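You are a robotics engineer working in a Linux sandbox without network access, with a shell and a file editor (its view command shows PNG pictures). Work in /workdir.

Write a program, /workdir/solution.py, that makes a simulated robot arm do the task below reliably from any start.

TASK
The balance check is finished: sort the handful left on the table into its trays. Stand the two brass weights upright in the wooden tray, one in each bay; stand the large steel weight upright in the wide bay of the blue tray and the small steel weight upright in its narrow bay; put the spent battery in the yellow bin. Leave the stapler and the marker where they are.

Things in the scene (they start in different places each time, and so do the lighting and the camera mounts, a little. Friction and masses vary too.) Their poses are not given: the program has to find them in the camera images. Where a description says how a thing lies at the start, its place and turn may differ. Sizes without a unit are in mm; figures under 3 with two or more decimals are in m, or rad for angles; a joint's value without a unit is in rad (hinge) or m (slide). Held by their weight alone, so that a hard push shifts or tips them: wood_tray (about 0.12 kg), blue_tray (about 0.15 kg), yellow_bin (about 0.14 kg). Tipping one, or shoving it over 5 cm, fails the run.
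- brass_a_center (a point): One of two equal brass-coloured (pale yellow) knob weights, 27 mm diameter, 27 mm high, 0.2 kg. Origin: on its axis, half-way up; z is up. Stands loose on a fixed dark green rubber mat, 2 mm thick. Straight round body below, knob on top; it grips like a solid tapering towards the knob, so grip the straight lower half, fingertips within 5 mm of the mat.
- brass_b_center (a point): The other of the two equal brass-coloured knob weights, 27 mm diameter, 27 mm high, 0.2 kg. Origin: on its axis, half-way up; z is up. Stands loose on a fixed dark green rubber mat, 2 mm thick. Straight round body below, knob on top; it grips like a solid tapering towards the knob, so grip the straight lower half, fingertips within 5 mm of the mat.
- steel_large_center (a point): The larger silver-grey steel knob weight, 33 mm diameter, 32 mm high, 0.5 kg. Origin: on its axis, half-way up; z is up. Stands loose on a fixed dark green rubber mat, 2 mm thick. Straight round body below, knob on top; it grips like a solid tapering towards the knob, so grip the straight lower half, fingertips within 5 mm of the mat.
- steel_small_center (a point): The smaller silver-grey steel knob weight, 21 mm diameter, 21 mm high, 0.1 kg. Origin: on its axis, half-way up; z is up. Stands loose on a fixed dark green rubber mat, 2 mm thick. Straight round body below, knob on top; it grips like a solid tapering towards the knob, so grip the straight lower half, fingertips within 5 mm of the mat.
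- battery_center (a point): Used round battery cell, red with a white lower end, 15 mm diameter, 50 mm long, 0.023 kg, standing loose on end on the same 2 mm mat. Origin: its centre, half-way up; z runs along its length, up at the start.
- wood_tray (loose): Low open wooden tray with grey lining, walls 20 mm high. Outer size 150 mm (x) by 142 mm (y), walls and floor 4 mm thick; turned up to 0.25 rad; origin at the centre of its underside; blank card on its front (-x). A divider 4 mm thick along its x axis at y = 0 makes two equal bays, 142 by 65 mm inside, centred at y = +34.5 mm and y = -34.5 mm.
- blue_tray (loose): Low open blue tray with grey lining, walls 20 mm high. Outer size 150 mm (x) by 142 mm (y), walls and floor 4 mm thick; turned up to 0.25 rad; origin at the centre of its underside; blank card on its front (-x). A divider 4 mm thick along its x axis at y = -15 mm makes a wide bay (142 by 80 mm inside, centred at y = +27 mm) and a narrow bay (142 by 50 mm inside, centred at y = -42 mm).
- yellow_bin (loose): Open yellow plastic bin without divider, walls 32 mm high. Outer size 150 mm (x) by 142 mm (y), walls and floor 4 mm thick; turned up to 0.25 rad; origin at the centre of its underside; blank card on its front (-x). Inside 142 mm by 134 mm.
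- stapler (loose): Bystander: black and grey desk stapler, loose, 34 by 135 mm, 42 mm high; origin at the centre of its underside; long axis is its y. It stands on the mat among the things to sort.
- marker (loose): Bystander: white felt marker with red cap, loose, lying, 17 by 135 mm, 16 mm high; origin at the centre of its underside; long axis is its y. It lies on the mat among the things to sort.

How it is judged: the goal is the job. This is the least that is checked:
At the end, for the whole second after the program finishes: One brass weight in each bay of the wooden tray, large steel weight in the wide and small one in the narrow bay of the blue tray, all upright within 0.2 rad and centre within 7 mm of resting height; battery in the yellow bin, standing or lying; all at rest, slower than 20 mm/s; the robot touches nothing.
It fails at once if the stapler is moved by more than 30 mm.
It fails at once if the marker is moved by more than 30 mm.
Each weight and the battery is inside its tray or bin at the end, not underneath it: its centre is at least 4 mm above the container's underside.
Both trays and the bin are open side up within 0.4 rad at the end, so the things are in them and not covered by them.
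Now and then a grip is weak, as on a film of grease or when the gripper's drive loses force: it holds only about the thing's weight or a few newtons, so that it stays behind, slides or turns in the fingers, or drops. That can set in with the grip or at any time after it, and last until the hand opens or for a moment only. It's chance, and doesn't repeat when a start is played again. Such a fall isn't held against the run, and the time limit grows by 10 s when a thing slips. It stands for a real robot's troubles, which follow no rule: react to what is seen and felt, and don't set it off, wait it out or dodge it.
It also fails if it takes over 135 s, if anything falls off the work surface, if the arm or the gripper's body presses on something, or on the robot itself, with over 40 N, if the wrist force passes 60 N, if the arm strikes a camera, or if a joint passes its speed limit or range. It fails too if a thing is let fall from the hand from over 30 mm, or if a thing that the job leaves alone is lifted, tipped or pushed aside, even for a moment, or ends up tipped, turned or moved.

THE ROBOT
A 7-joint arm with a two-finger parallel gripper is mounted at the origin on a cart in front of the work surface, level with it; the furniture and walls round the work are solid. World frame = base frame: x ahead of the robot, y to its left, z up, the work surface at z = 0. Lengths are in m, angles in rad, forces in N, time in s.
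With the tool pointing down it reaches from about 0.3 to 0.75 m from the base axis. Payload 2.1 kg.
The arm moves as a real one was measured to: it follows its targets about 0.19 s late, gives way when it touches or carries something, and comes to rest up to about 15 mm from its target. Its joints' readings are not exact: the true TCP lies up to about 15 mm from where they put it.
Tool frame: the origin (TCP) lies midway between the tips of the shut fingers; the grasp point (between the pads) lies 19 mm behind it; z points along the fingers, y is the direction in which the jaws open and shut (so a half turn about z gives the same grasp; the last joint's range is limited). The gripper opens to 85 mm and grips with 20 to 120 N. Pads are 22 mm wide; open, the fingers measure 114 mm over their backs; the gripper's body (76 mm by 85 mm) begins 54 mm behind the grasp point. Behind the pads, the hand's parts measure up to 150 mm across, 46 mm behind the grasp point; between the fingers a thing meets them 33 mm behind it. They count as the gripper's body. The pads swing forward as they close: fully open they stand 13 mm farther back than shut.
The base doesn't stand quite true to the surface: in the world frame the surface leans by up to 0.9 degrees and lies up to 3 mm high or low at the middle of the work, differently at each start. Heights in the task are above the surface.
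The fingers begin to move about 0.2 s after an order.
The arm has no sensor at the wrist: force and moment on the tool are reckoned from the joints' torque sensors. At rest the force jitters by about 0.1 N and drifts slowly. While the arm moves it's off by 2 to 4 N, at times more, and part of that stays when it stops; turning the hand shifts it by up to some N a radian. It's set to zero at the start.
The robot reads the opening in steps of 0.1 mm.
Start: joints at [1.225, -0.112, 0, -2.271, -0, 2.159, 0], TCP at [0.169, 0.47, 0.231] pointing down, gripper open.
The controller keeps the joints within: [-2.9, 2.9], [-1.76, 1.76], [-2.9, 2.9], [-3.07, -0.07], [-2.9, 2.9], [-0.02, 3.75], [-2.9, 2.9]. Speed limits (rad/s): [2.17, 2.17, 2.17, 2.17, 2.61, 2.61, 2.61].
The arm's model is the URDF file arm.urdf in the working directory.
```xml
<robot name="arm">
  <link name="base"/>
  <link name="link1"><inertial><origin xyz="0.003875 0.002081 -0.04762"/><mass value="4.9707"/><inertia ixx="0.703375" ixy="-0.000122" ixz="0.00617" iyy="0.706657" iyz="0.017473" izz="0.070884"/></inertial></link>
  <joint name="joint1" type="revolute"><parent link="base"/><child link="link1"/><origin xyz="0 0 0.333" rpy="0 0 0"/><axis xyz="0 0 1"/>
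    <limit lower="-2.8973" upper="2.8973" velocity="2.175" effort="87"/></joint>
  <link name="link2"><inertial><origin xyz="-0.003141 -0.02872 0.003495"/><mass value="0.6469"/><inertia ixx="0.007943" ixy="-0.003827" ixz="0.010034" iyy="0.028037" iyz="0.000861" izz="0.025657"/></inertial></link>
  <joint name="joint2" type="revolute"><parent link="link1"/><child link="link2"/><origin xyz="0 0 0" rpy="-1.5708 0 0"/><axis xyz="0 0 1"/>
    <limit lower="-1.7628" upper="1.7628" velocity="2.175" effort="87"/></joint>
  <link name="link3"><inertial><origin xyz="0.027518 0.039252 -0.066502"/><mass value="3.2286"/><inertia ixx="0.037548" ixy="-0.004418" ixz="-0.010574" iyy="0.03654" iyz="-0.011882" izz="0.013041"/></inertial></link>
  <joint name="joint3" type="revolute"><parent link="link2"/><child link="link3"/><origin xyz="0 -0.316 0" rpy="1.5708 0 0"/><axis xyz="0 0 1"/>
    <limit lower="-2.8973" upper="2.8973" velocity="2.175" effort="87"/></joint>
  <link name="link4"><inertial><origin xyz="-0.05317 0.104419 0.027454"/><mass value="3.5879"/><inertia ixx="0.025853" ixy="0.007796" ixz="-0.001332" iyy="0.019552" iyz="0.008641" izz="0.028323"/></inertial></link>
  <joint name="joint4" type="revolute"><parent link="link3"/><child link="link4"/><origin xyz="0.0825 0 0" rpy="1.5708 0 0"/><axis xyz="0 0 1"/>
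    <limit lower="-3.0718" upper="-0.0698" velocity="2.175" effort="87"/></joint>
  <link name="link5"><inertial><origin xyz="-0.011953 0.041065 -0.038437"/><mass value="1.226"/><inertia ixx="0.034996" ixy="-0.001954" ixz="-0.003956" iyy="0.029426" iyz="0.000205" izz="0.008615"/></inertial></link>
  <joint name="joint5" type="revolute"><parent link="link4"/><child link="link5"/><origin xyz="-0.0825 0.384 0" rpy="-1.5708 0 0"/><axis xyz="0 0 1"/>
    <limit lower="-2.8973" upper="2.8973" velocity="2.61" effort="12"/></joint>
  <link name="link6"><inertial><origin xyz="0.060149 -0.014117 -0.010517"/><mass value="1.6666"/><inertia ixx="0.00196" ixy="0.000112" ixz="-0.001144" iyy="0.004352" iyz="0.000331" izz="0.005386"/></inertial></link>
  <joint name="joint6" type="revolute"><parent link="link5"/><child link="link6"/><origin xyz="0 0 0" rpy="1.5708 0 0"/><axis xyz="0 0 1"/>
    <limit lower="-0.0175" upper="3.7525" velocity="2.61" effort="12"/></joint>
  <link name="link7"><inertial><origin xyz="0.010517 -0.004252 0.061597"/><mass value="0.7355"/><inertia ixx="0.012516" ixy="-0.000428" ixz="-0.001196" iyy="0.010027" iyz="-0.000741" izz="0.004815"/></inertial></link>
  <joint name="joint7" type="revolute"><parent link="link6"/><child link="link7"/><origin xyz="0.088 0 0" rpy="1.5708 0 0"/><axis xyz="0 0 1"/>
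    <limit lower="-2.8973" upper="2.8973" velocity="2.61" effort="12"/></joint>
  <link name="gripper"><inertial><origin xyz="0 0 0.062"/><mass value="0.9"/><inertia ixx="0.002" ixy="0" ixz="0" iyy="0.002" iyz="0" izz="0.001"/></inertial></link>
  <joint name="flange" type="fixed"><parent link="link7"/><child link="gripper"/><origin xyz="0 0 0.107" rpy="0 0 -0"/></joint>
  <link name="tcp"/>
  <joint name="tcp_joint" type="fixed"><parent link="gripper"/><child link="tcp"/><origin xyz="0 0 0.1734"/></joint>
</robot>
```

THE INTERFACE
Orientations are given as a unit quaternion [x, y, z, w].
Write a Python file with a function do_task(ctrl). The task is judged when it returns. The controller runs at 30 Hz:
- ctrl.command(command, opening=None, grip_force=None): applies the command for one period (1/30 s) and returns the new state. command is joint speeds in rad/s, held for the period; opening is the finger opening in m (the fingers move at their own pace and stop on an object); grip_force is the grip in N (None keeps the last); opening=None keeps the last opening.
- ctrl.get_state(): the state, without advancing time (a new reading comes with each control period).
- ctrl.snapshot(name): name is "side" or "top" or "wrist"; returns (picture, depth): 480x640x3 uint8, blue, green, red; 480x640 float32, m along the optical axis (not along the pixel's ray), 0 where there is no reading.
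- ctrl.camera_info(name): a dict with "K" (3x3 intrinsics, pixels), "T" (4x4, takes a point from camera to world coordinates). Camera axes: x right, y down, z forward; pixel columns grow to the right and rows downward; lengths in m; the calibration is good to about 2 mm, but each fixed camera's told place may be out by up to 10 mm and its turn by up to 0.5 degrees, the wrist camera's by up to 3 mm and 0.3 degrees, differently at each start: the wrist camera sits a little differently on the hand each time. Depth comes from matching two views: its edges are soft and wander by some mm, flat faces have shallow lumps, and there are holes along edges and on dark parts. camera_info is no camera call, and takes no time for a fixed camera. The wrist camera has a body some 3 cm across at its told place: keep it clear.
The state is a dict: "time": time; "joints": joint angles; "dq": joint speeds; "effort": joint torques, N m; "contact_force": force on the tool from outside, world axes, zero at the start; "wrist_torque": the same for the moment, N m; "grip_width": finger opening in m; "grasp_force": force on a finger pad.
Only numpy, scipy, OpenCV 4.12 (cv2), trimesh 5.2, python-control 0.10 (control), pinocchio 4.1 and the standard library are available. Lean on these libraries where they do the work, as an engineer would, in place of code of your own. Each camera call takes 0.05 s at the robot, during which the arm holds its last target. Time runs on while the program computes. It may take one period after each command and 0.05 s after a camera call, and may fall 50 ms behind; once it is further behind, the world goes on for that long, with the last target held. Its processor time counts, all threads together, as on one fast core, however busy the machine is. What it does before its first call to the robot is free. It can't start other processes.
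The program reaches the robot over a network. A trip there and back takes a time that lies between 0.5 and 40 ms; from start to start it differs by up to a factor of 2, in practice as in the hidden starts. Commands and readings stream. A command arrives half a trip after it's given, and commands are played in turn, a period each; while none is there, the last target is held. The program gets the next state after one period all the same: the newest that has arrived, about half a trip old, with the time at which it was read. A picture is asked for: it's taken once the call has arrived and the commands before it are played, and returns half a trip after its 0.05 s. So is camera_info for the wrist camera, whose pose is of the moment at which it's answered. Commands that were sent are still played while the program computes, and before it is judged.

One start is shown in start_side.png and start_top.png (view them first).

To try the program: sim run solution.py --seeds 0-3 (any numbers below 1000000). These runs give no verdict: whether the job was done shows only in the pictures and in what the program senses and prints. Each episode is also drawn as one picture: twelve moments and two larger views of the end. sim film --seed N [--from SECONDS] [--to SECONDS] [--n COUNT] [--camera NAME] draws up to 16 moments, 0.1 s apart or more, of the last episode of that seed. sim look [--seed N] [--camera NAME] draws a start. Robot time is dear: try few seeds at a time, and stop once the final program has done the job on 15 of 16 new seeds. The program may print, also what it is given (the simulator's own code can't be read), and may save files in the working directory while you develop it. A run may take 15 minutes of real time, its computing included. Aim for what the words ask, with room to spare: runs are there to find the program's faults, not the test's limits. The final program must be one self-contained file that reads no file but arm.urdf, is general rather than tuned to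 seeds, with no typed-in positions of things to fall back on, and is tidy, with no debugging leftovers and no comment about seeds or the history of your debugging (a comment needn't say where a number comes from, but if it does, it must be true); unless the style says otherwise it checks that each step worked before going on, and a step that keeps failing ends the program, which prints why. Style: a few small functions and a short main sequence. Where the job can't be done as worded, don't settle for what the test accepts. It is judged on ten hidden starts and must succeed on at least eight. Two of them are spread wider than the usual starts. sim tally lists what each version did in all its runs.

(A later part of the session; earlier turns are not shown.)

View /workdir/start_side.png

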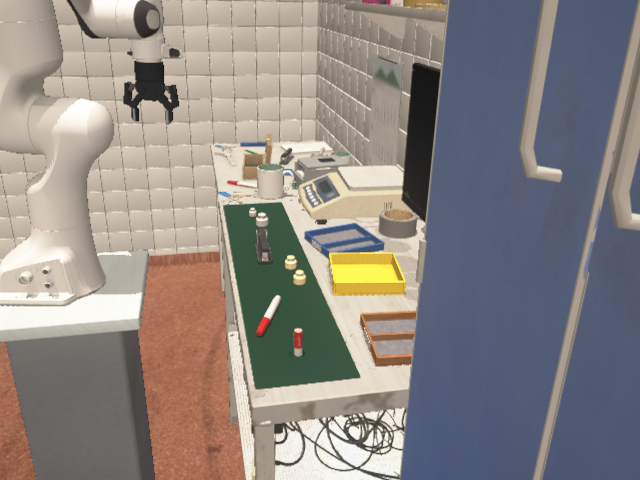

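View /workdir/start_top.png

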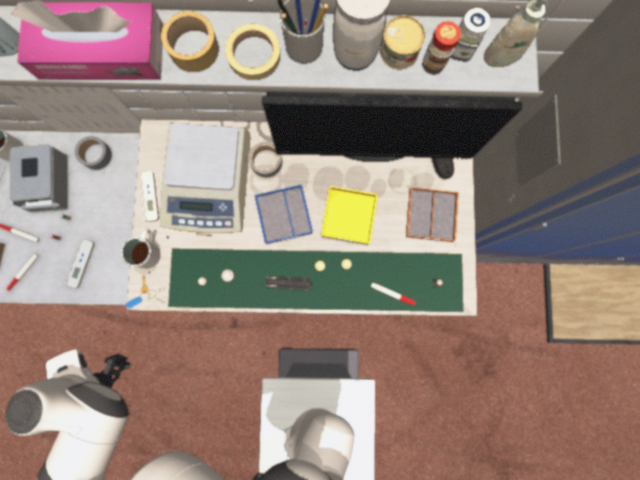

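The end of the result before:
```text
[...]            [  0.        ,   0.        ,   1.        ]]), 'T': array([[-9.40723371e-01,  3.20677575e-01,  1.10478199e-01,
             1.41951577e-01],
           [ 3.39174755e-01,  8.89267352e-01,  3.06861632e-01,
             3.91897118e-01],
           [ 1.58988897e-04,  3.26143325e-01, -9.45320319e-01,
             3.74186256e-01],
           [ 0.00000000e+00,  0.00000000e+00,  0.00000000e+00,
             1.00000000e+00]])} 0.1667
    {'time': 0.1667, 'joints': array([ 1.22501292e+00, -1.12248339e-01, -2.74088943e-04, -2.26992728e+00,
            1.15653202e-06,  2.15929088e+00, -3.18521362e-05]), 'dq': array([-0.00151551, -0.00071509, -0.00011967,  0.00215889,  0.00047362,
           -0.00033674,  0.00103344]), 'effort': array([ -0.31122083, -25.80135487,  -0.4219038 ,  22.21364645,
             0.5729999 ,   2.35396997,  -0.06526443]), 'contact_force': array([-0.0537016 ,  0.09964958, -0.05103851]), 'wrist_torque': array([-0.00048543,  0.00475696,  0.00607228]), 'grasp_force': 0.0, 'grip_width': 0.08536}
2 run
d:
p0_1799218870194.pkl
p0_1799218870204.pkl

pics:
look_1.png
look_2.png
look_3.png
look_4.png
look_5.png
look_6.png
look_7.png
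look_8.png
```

```bash
cd /workdir; cat > a0.py <<'E'
import pickle,glob,numpy as np,cv2,pinocchio as pin
import matplotlib; matplotlib.use('Agg'); import matplotlib.pyplot as plt
np.set_printoptions(precision=4,suppress=True)
m=pin.buildModelFromUrdf('arm.urdf');d=m.createData()
fs=sorted(glob.glob('d/p0*'))
fig,ax=plt.subplots(2,2,figsize=(20,14))
for k,f in enumerate(fs):
    o=pickle.load(open(f,'rb'))
    pin.framesForwardKinematics(m,d,o['s']['joints']);T=d.oMf[m.getFrameId('tcp')].homogeneous
    print(T);print(np.linalg.inv(T)@o['wrist'][1]['T'])
def cloud(o,n):
    (im,z),c=o[n];K=c['K'];T=c['T']
    v,u=np.mgrid[:480,:640]
    P=np.stack([(u-K[0,2])/K[0,0]*z,(v-K[1,2])/K[1,1]*z,z],-1)@T[:3,:3].T+T[:3,3]
    return P[z>0],im[z>0][:,::-1]/255
P,C=cloud(o,'top');s=P[:,2]>-.1
ax[0,0].scatter(-P[s,1],P[s,0],c=C[s],s=4);ax[0,0].set_aspect('equal');ax[0,0].grid()
a=ax[0,1].scatter(-P[s,1],P[s,0],c=P[s,2],s=4,vmin=-.01,vmax=.06,cmap='jet');plt.colorbar(a);ax[0,1].set_aspect('equal')
P2,C2=cloud(o,'side');P=np.vstack([P,P2]);s=(P[:,2]>.08)&(abs(P[:,1])<.8)&(P[:,0]<1.1);P=P[s];P=P[np.argsort(P[:,2])]
a=ax[1,0].scatter(-P[:,1],P[:,0],c=P[:,2],s=2,cmap='jet');plt.colorbar(a);ax[1,0].set_aspect('equal');ax[1,0].grid()
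a=ax[1,1].imshow(o['wrist'][0][1],vmax=.5);plt.colorbar(a)
plt.tight_layout();plt.savefig('m.png',dpi=90)
E
python a0.py
```

View /workdir/m.png

```text
[[ 0.3392  0.9407  0.0005  0.1697]
 [ 0.9407 -0.3392  0.0015  0.4708]
 [ 0.0016 -0.     -1.      0.232 ]
 [ 0.      0.      0.      1.    ]]
[[ 0.      0.9458  0.3246 -0.0834]
 [-1.      0.0001 -0.0001  0.0006]
 [-0.0001 -0.3246  0.9458 -0.1423]
 [ 0.      0.      0.      1.    ]]
[[ 0.3391  0.9407  0.0005  0.1697]
 [ 0.9407 -0.3391  0.0016  0.4708]
 [ 0.0017 -0.     -1.      0.2321]
 [ 0.      0.      0.      1.    ]]
[[ 0.0001  0.9459  0.3245 -0.0834]
 [-1.      0.0001 -0.0001  0.0006]
 [-0.0001 -0.3245  0.9459 -0.1423]
 [ 0.      0.      0.      1.    ]]
```

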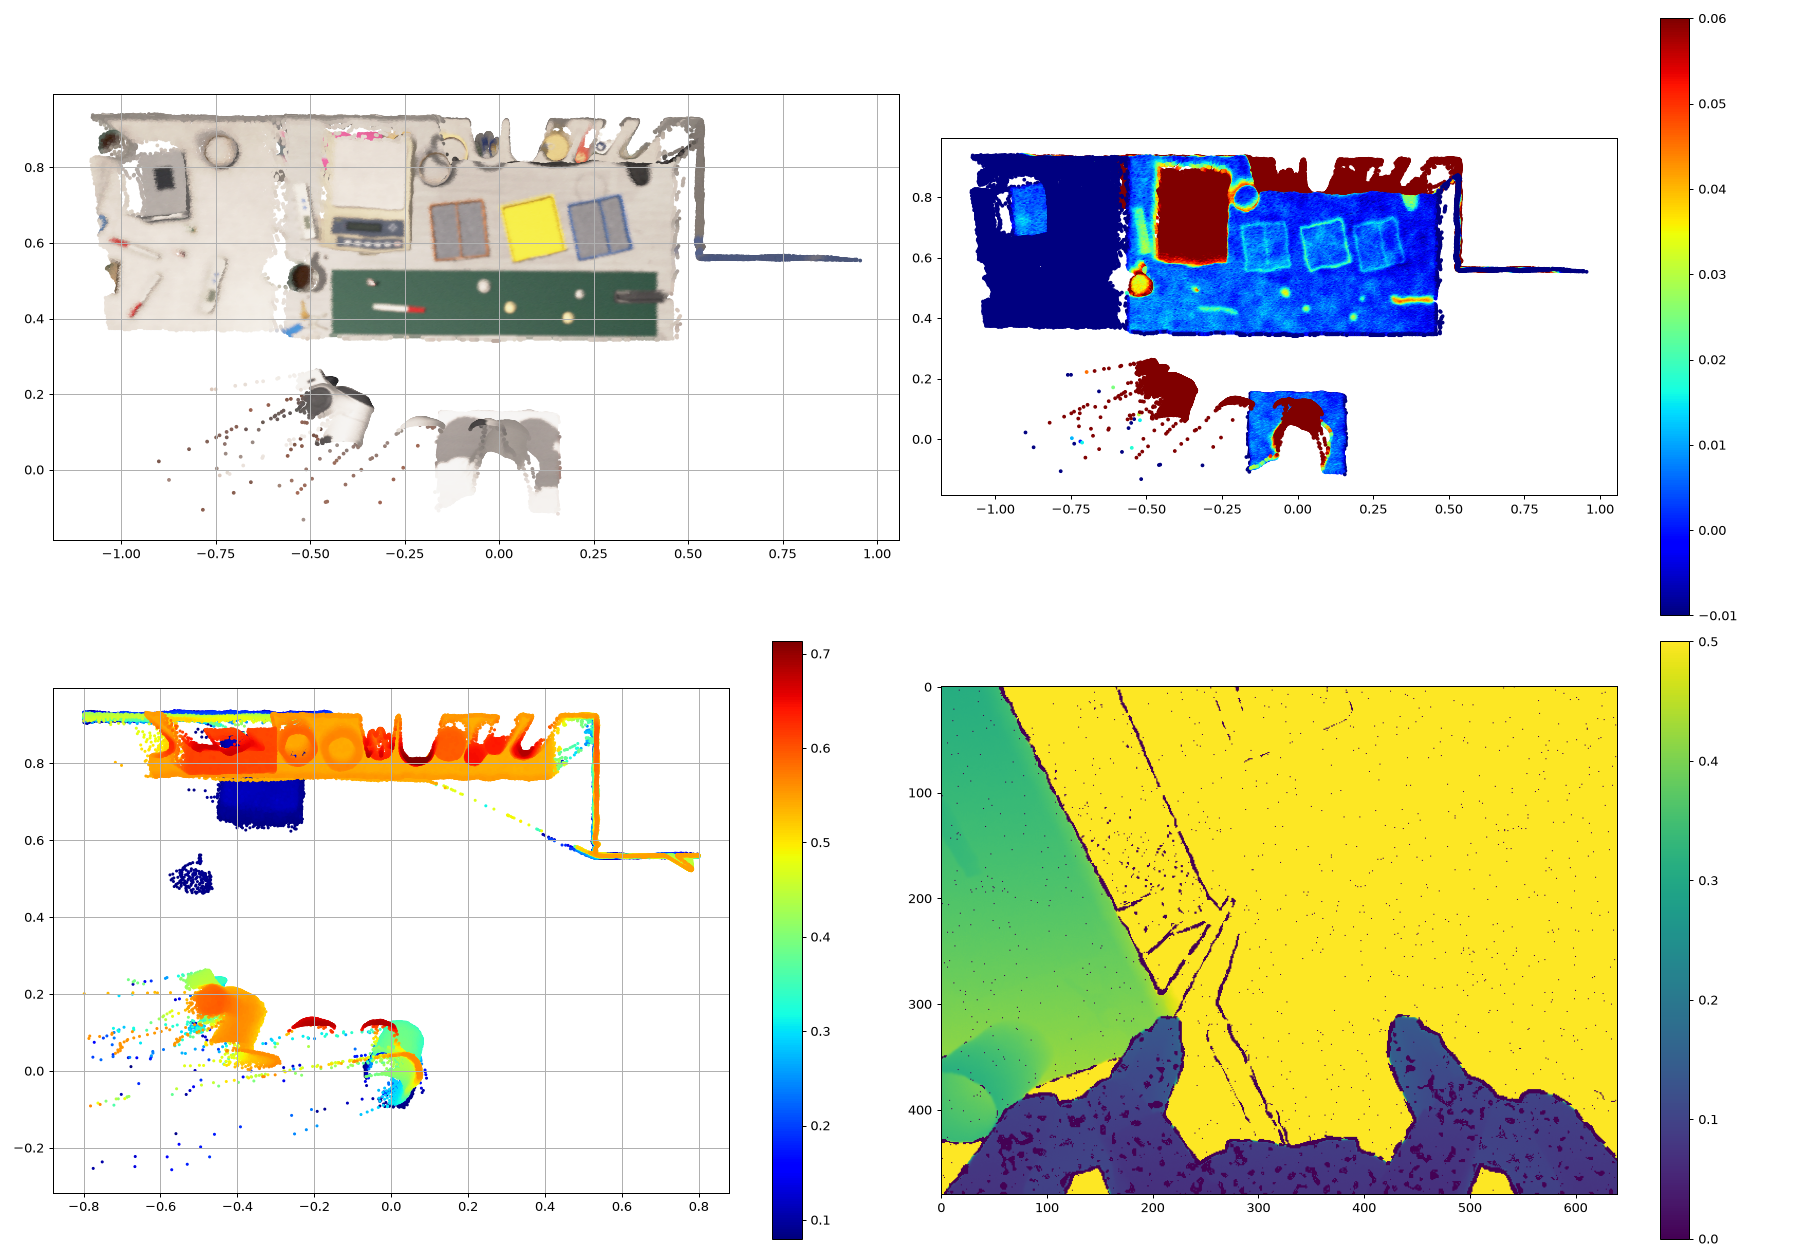

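```bash
cd /workdir; cat > p1.py <<'E'
import pickle,time,numpy as np,pinocchio as pin
m=pin.buildModelFromUrdf('arm.urdf');d=m.createData();F=m.getFrameId('tcp')
def fk(q):
    pin.framesForwardKinematics(m,d,q);return d.oMf[F].copy()
def down(y): return np.array([[np.cos(y),np.sin(y),0],[np.sin(y),-np.cos(y),0],[0,0,-1]])
def ik(q,p,R):
    q=q.copy()
    for i in range(10):
        T=fk(q);e=np.r_[p-T.translation,pin.log3(R@T.rotation.T),-q[2]]
        if abs(e).max()<1e-6:break
        J=np.vstack([pin.computeFrameJacobian(m,d,q,F,pin.LOCAL_WORLD_ALIGNED),np.eye(7)[2]])
        q+=np.linalg.solve(J,e)
    return q
def do_task(ctrl):
    s=ctrl.get_state();S=dict(q=s['joints'].copy(),x=np.r_[fk(s['joints']).translation,1.225]);log=[];sh=[]
    def step(x,o=None):
        q=ik(S['q'],x[:3],down(x[3]));s=ctrl.command((q-S['q'])*30,opening=o);S['q']=q;S['x']=x
        log.append((x,q,s,fk(s['joints']).translation));return s
    def go(x,T,hold=.6,o=None):
        x0=S['x'];x=np.array(x);n=int(T*30)
        for i in range(1,n+1):
            u=i/n;step(x0+(x-x0)*u**3*(10-15*u+6*u*u),o)
        for i in range(int(hold*30)):step(x,o)
    def snap(ns=('wrist',)):
        for n in ns: sh.append((n,ctrl.snapshot(n),ctrl.camera_info(n),ctrl.get_state()))
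    snap(['top'])
    go([.47,.25,.22,0],1.8);snap()
    go([.47,0,.22,0],1.2);snap()
    go([.47,-.25,.22,0],1.2);snap(['wrist','top','side'])
    go([.47,-.21,.08,0],1.2,o=.05);snap()
    go([.43,-.03,.08,0],1.2);snap()
    go([.43,-.03,.045,0],.8);snap()
    go([.485,.04,.08,-1.57],1.5);snap()
    go([.485,.34,.09,0],1.8);snap()
    go([.42,.12,.08,0],1.2,o=0);snap()
    go([.42,.12,.025,0],1);snap()
    x=S['x'].copy();f0=ctrl.get_state()['contact_force'][2]
    for i in range(90):
        x=x-[0,0,.02/30,0];s=step(x)
        if s['contact_force'][2]-f0>10:break
    go(x,.1,1);snap(['wrist','side'])
    go([.42,.12,.1,0],1,o=.05)
    go([.62,.1,.12,-1.57],1.5);snap(['wrist','top','side'])
    go([.62,-.25,.12,-1.57],1.5);snap(['wrist','top','side'])
    pickle.dump((log,sh),open('d/p1.pkl','wb'))
E
sim run p1.py --seeds 0
cat > a1.py <<'E'
import pickle,numpy as np,cv2
import matplotlib; matplotlib.use('Agg'); import matplotlib.pyplot as plt
log,sh=pickle.load(open('d/p1.pkl','rb'))
t=np.array([l[2]['time'] for l in log]);X=np.array([l[0] for l in log]);P=np.array([l[3] for l in log])
fig,ax=plt.subplots(5,1,figsize=(20,14))
ax[0].plot(t,X[:,:3],'--');ax[0].plot(t,P)
ax[1].plot(t,(P-X[:,:3])*1e3);ax[1].set_ylim(-20,20)
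ax[2].plot(t,[l[2]['joints']-l[1] for l in log]);ax[2].set_ylim(-.03,.03);ax[2].legend('1234567')
ax[3].plot(t,[l[2]['contact_force'] for l in log]);ax[4].plot(t,[l[2]['grip_width'] for l in log])
for a in ax:a.grid()
plt.tight_layout();plt.savefig('m.png',dpi=90)
def cloud(im,z,c):
    K=c['K'];T=c['T'];v,u=np.mgrid[:480,:640]
    return np.stack([(u-K[0,2])/K[0,0]*z,(v-K[1,2])/K[1,1]*z,z],-1)@T[:3,:3].T+T[:3,3]
R=[]
for n,(im,z),c,s in sh:
    if n=='wrist':
        h=cv2.applyColorMap(np.clip((cloud(im,z,c)[...,2]+.015)/.07*255,0,255).astype('u1'),cv2.COLORMAP_JET);h[z==0]=0
        R.append(np.vstack([im,h]))
cv2.imwrite('m1.png',np.vstack([np.hstack(R[:3]),np.hstack(R[3:6])]))
cv2.imwrite('m2.png',np.vstack([np.hstack(R[6:9]),np.hstack(R[10:13])]))
E
python a1.py
```

View /workdir/m.png

View /workdir/m1.png

View /workdir/m2.png

```text
seed 0: ran (29.61 s, 0.08 s of it while the program computed)
  peaks (forces smoothed over 0.04 s; joint_speed as a share of its limit): {'wrist_N': 10.29, 'joint_speed': 0.77}
seed 0 drawn, picture: /workdir/pics/film_3_0.png
1 run
```

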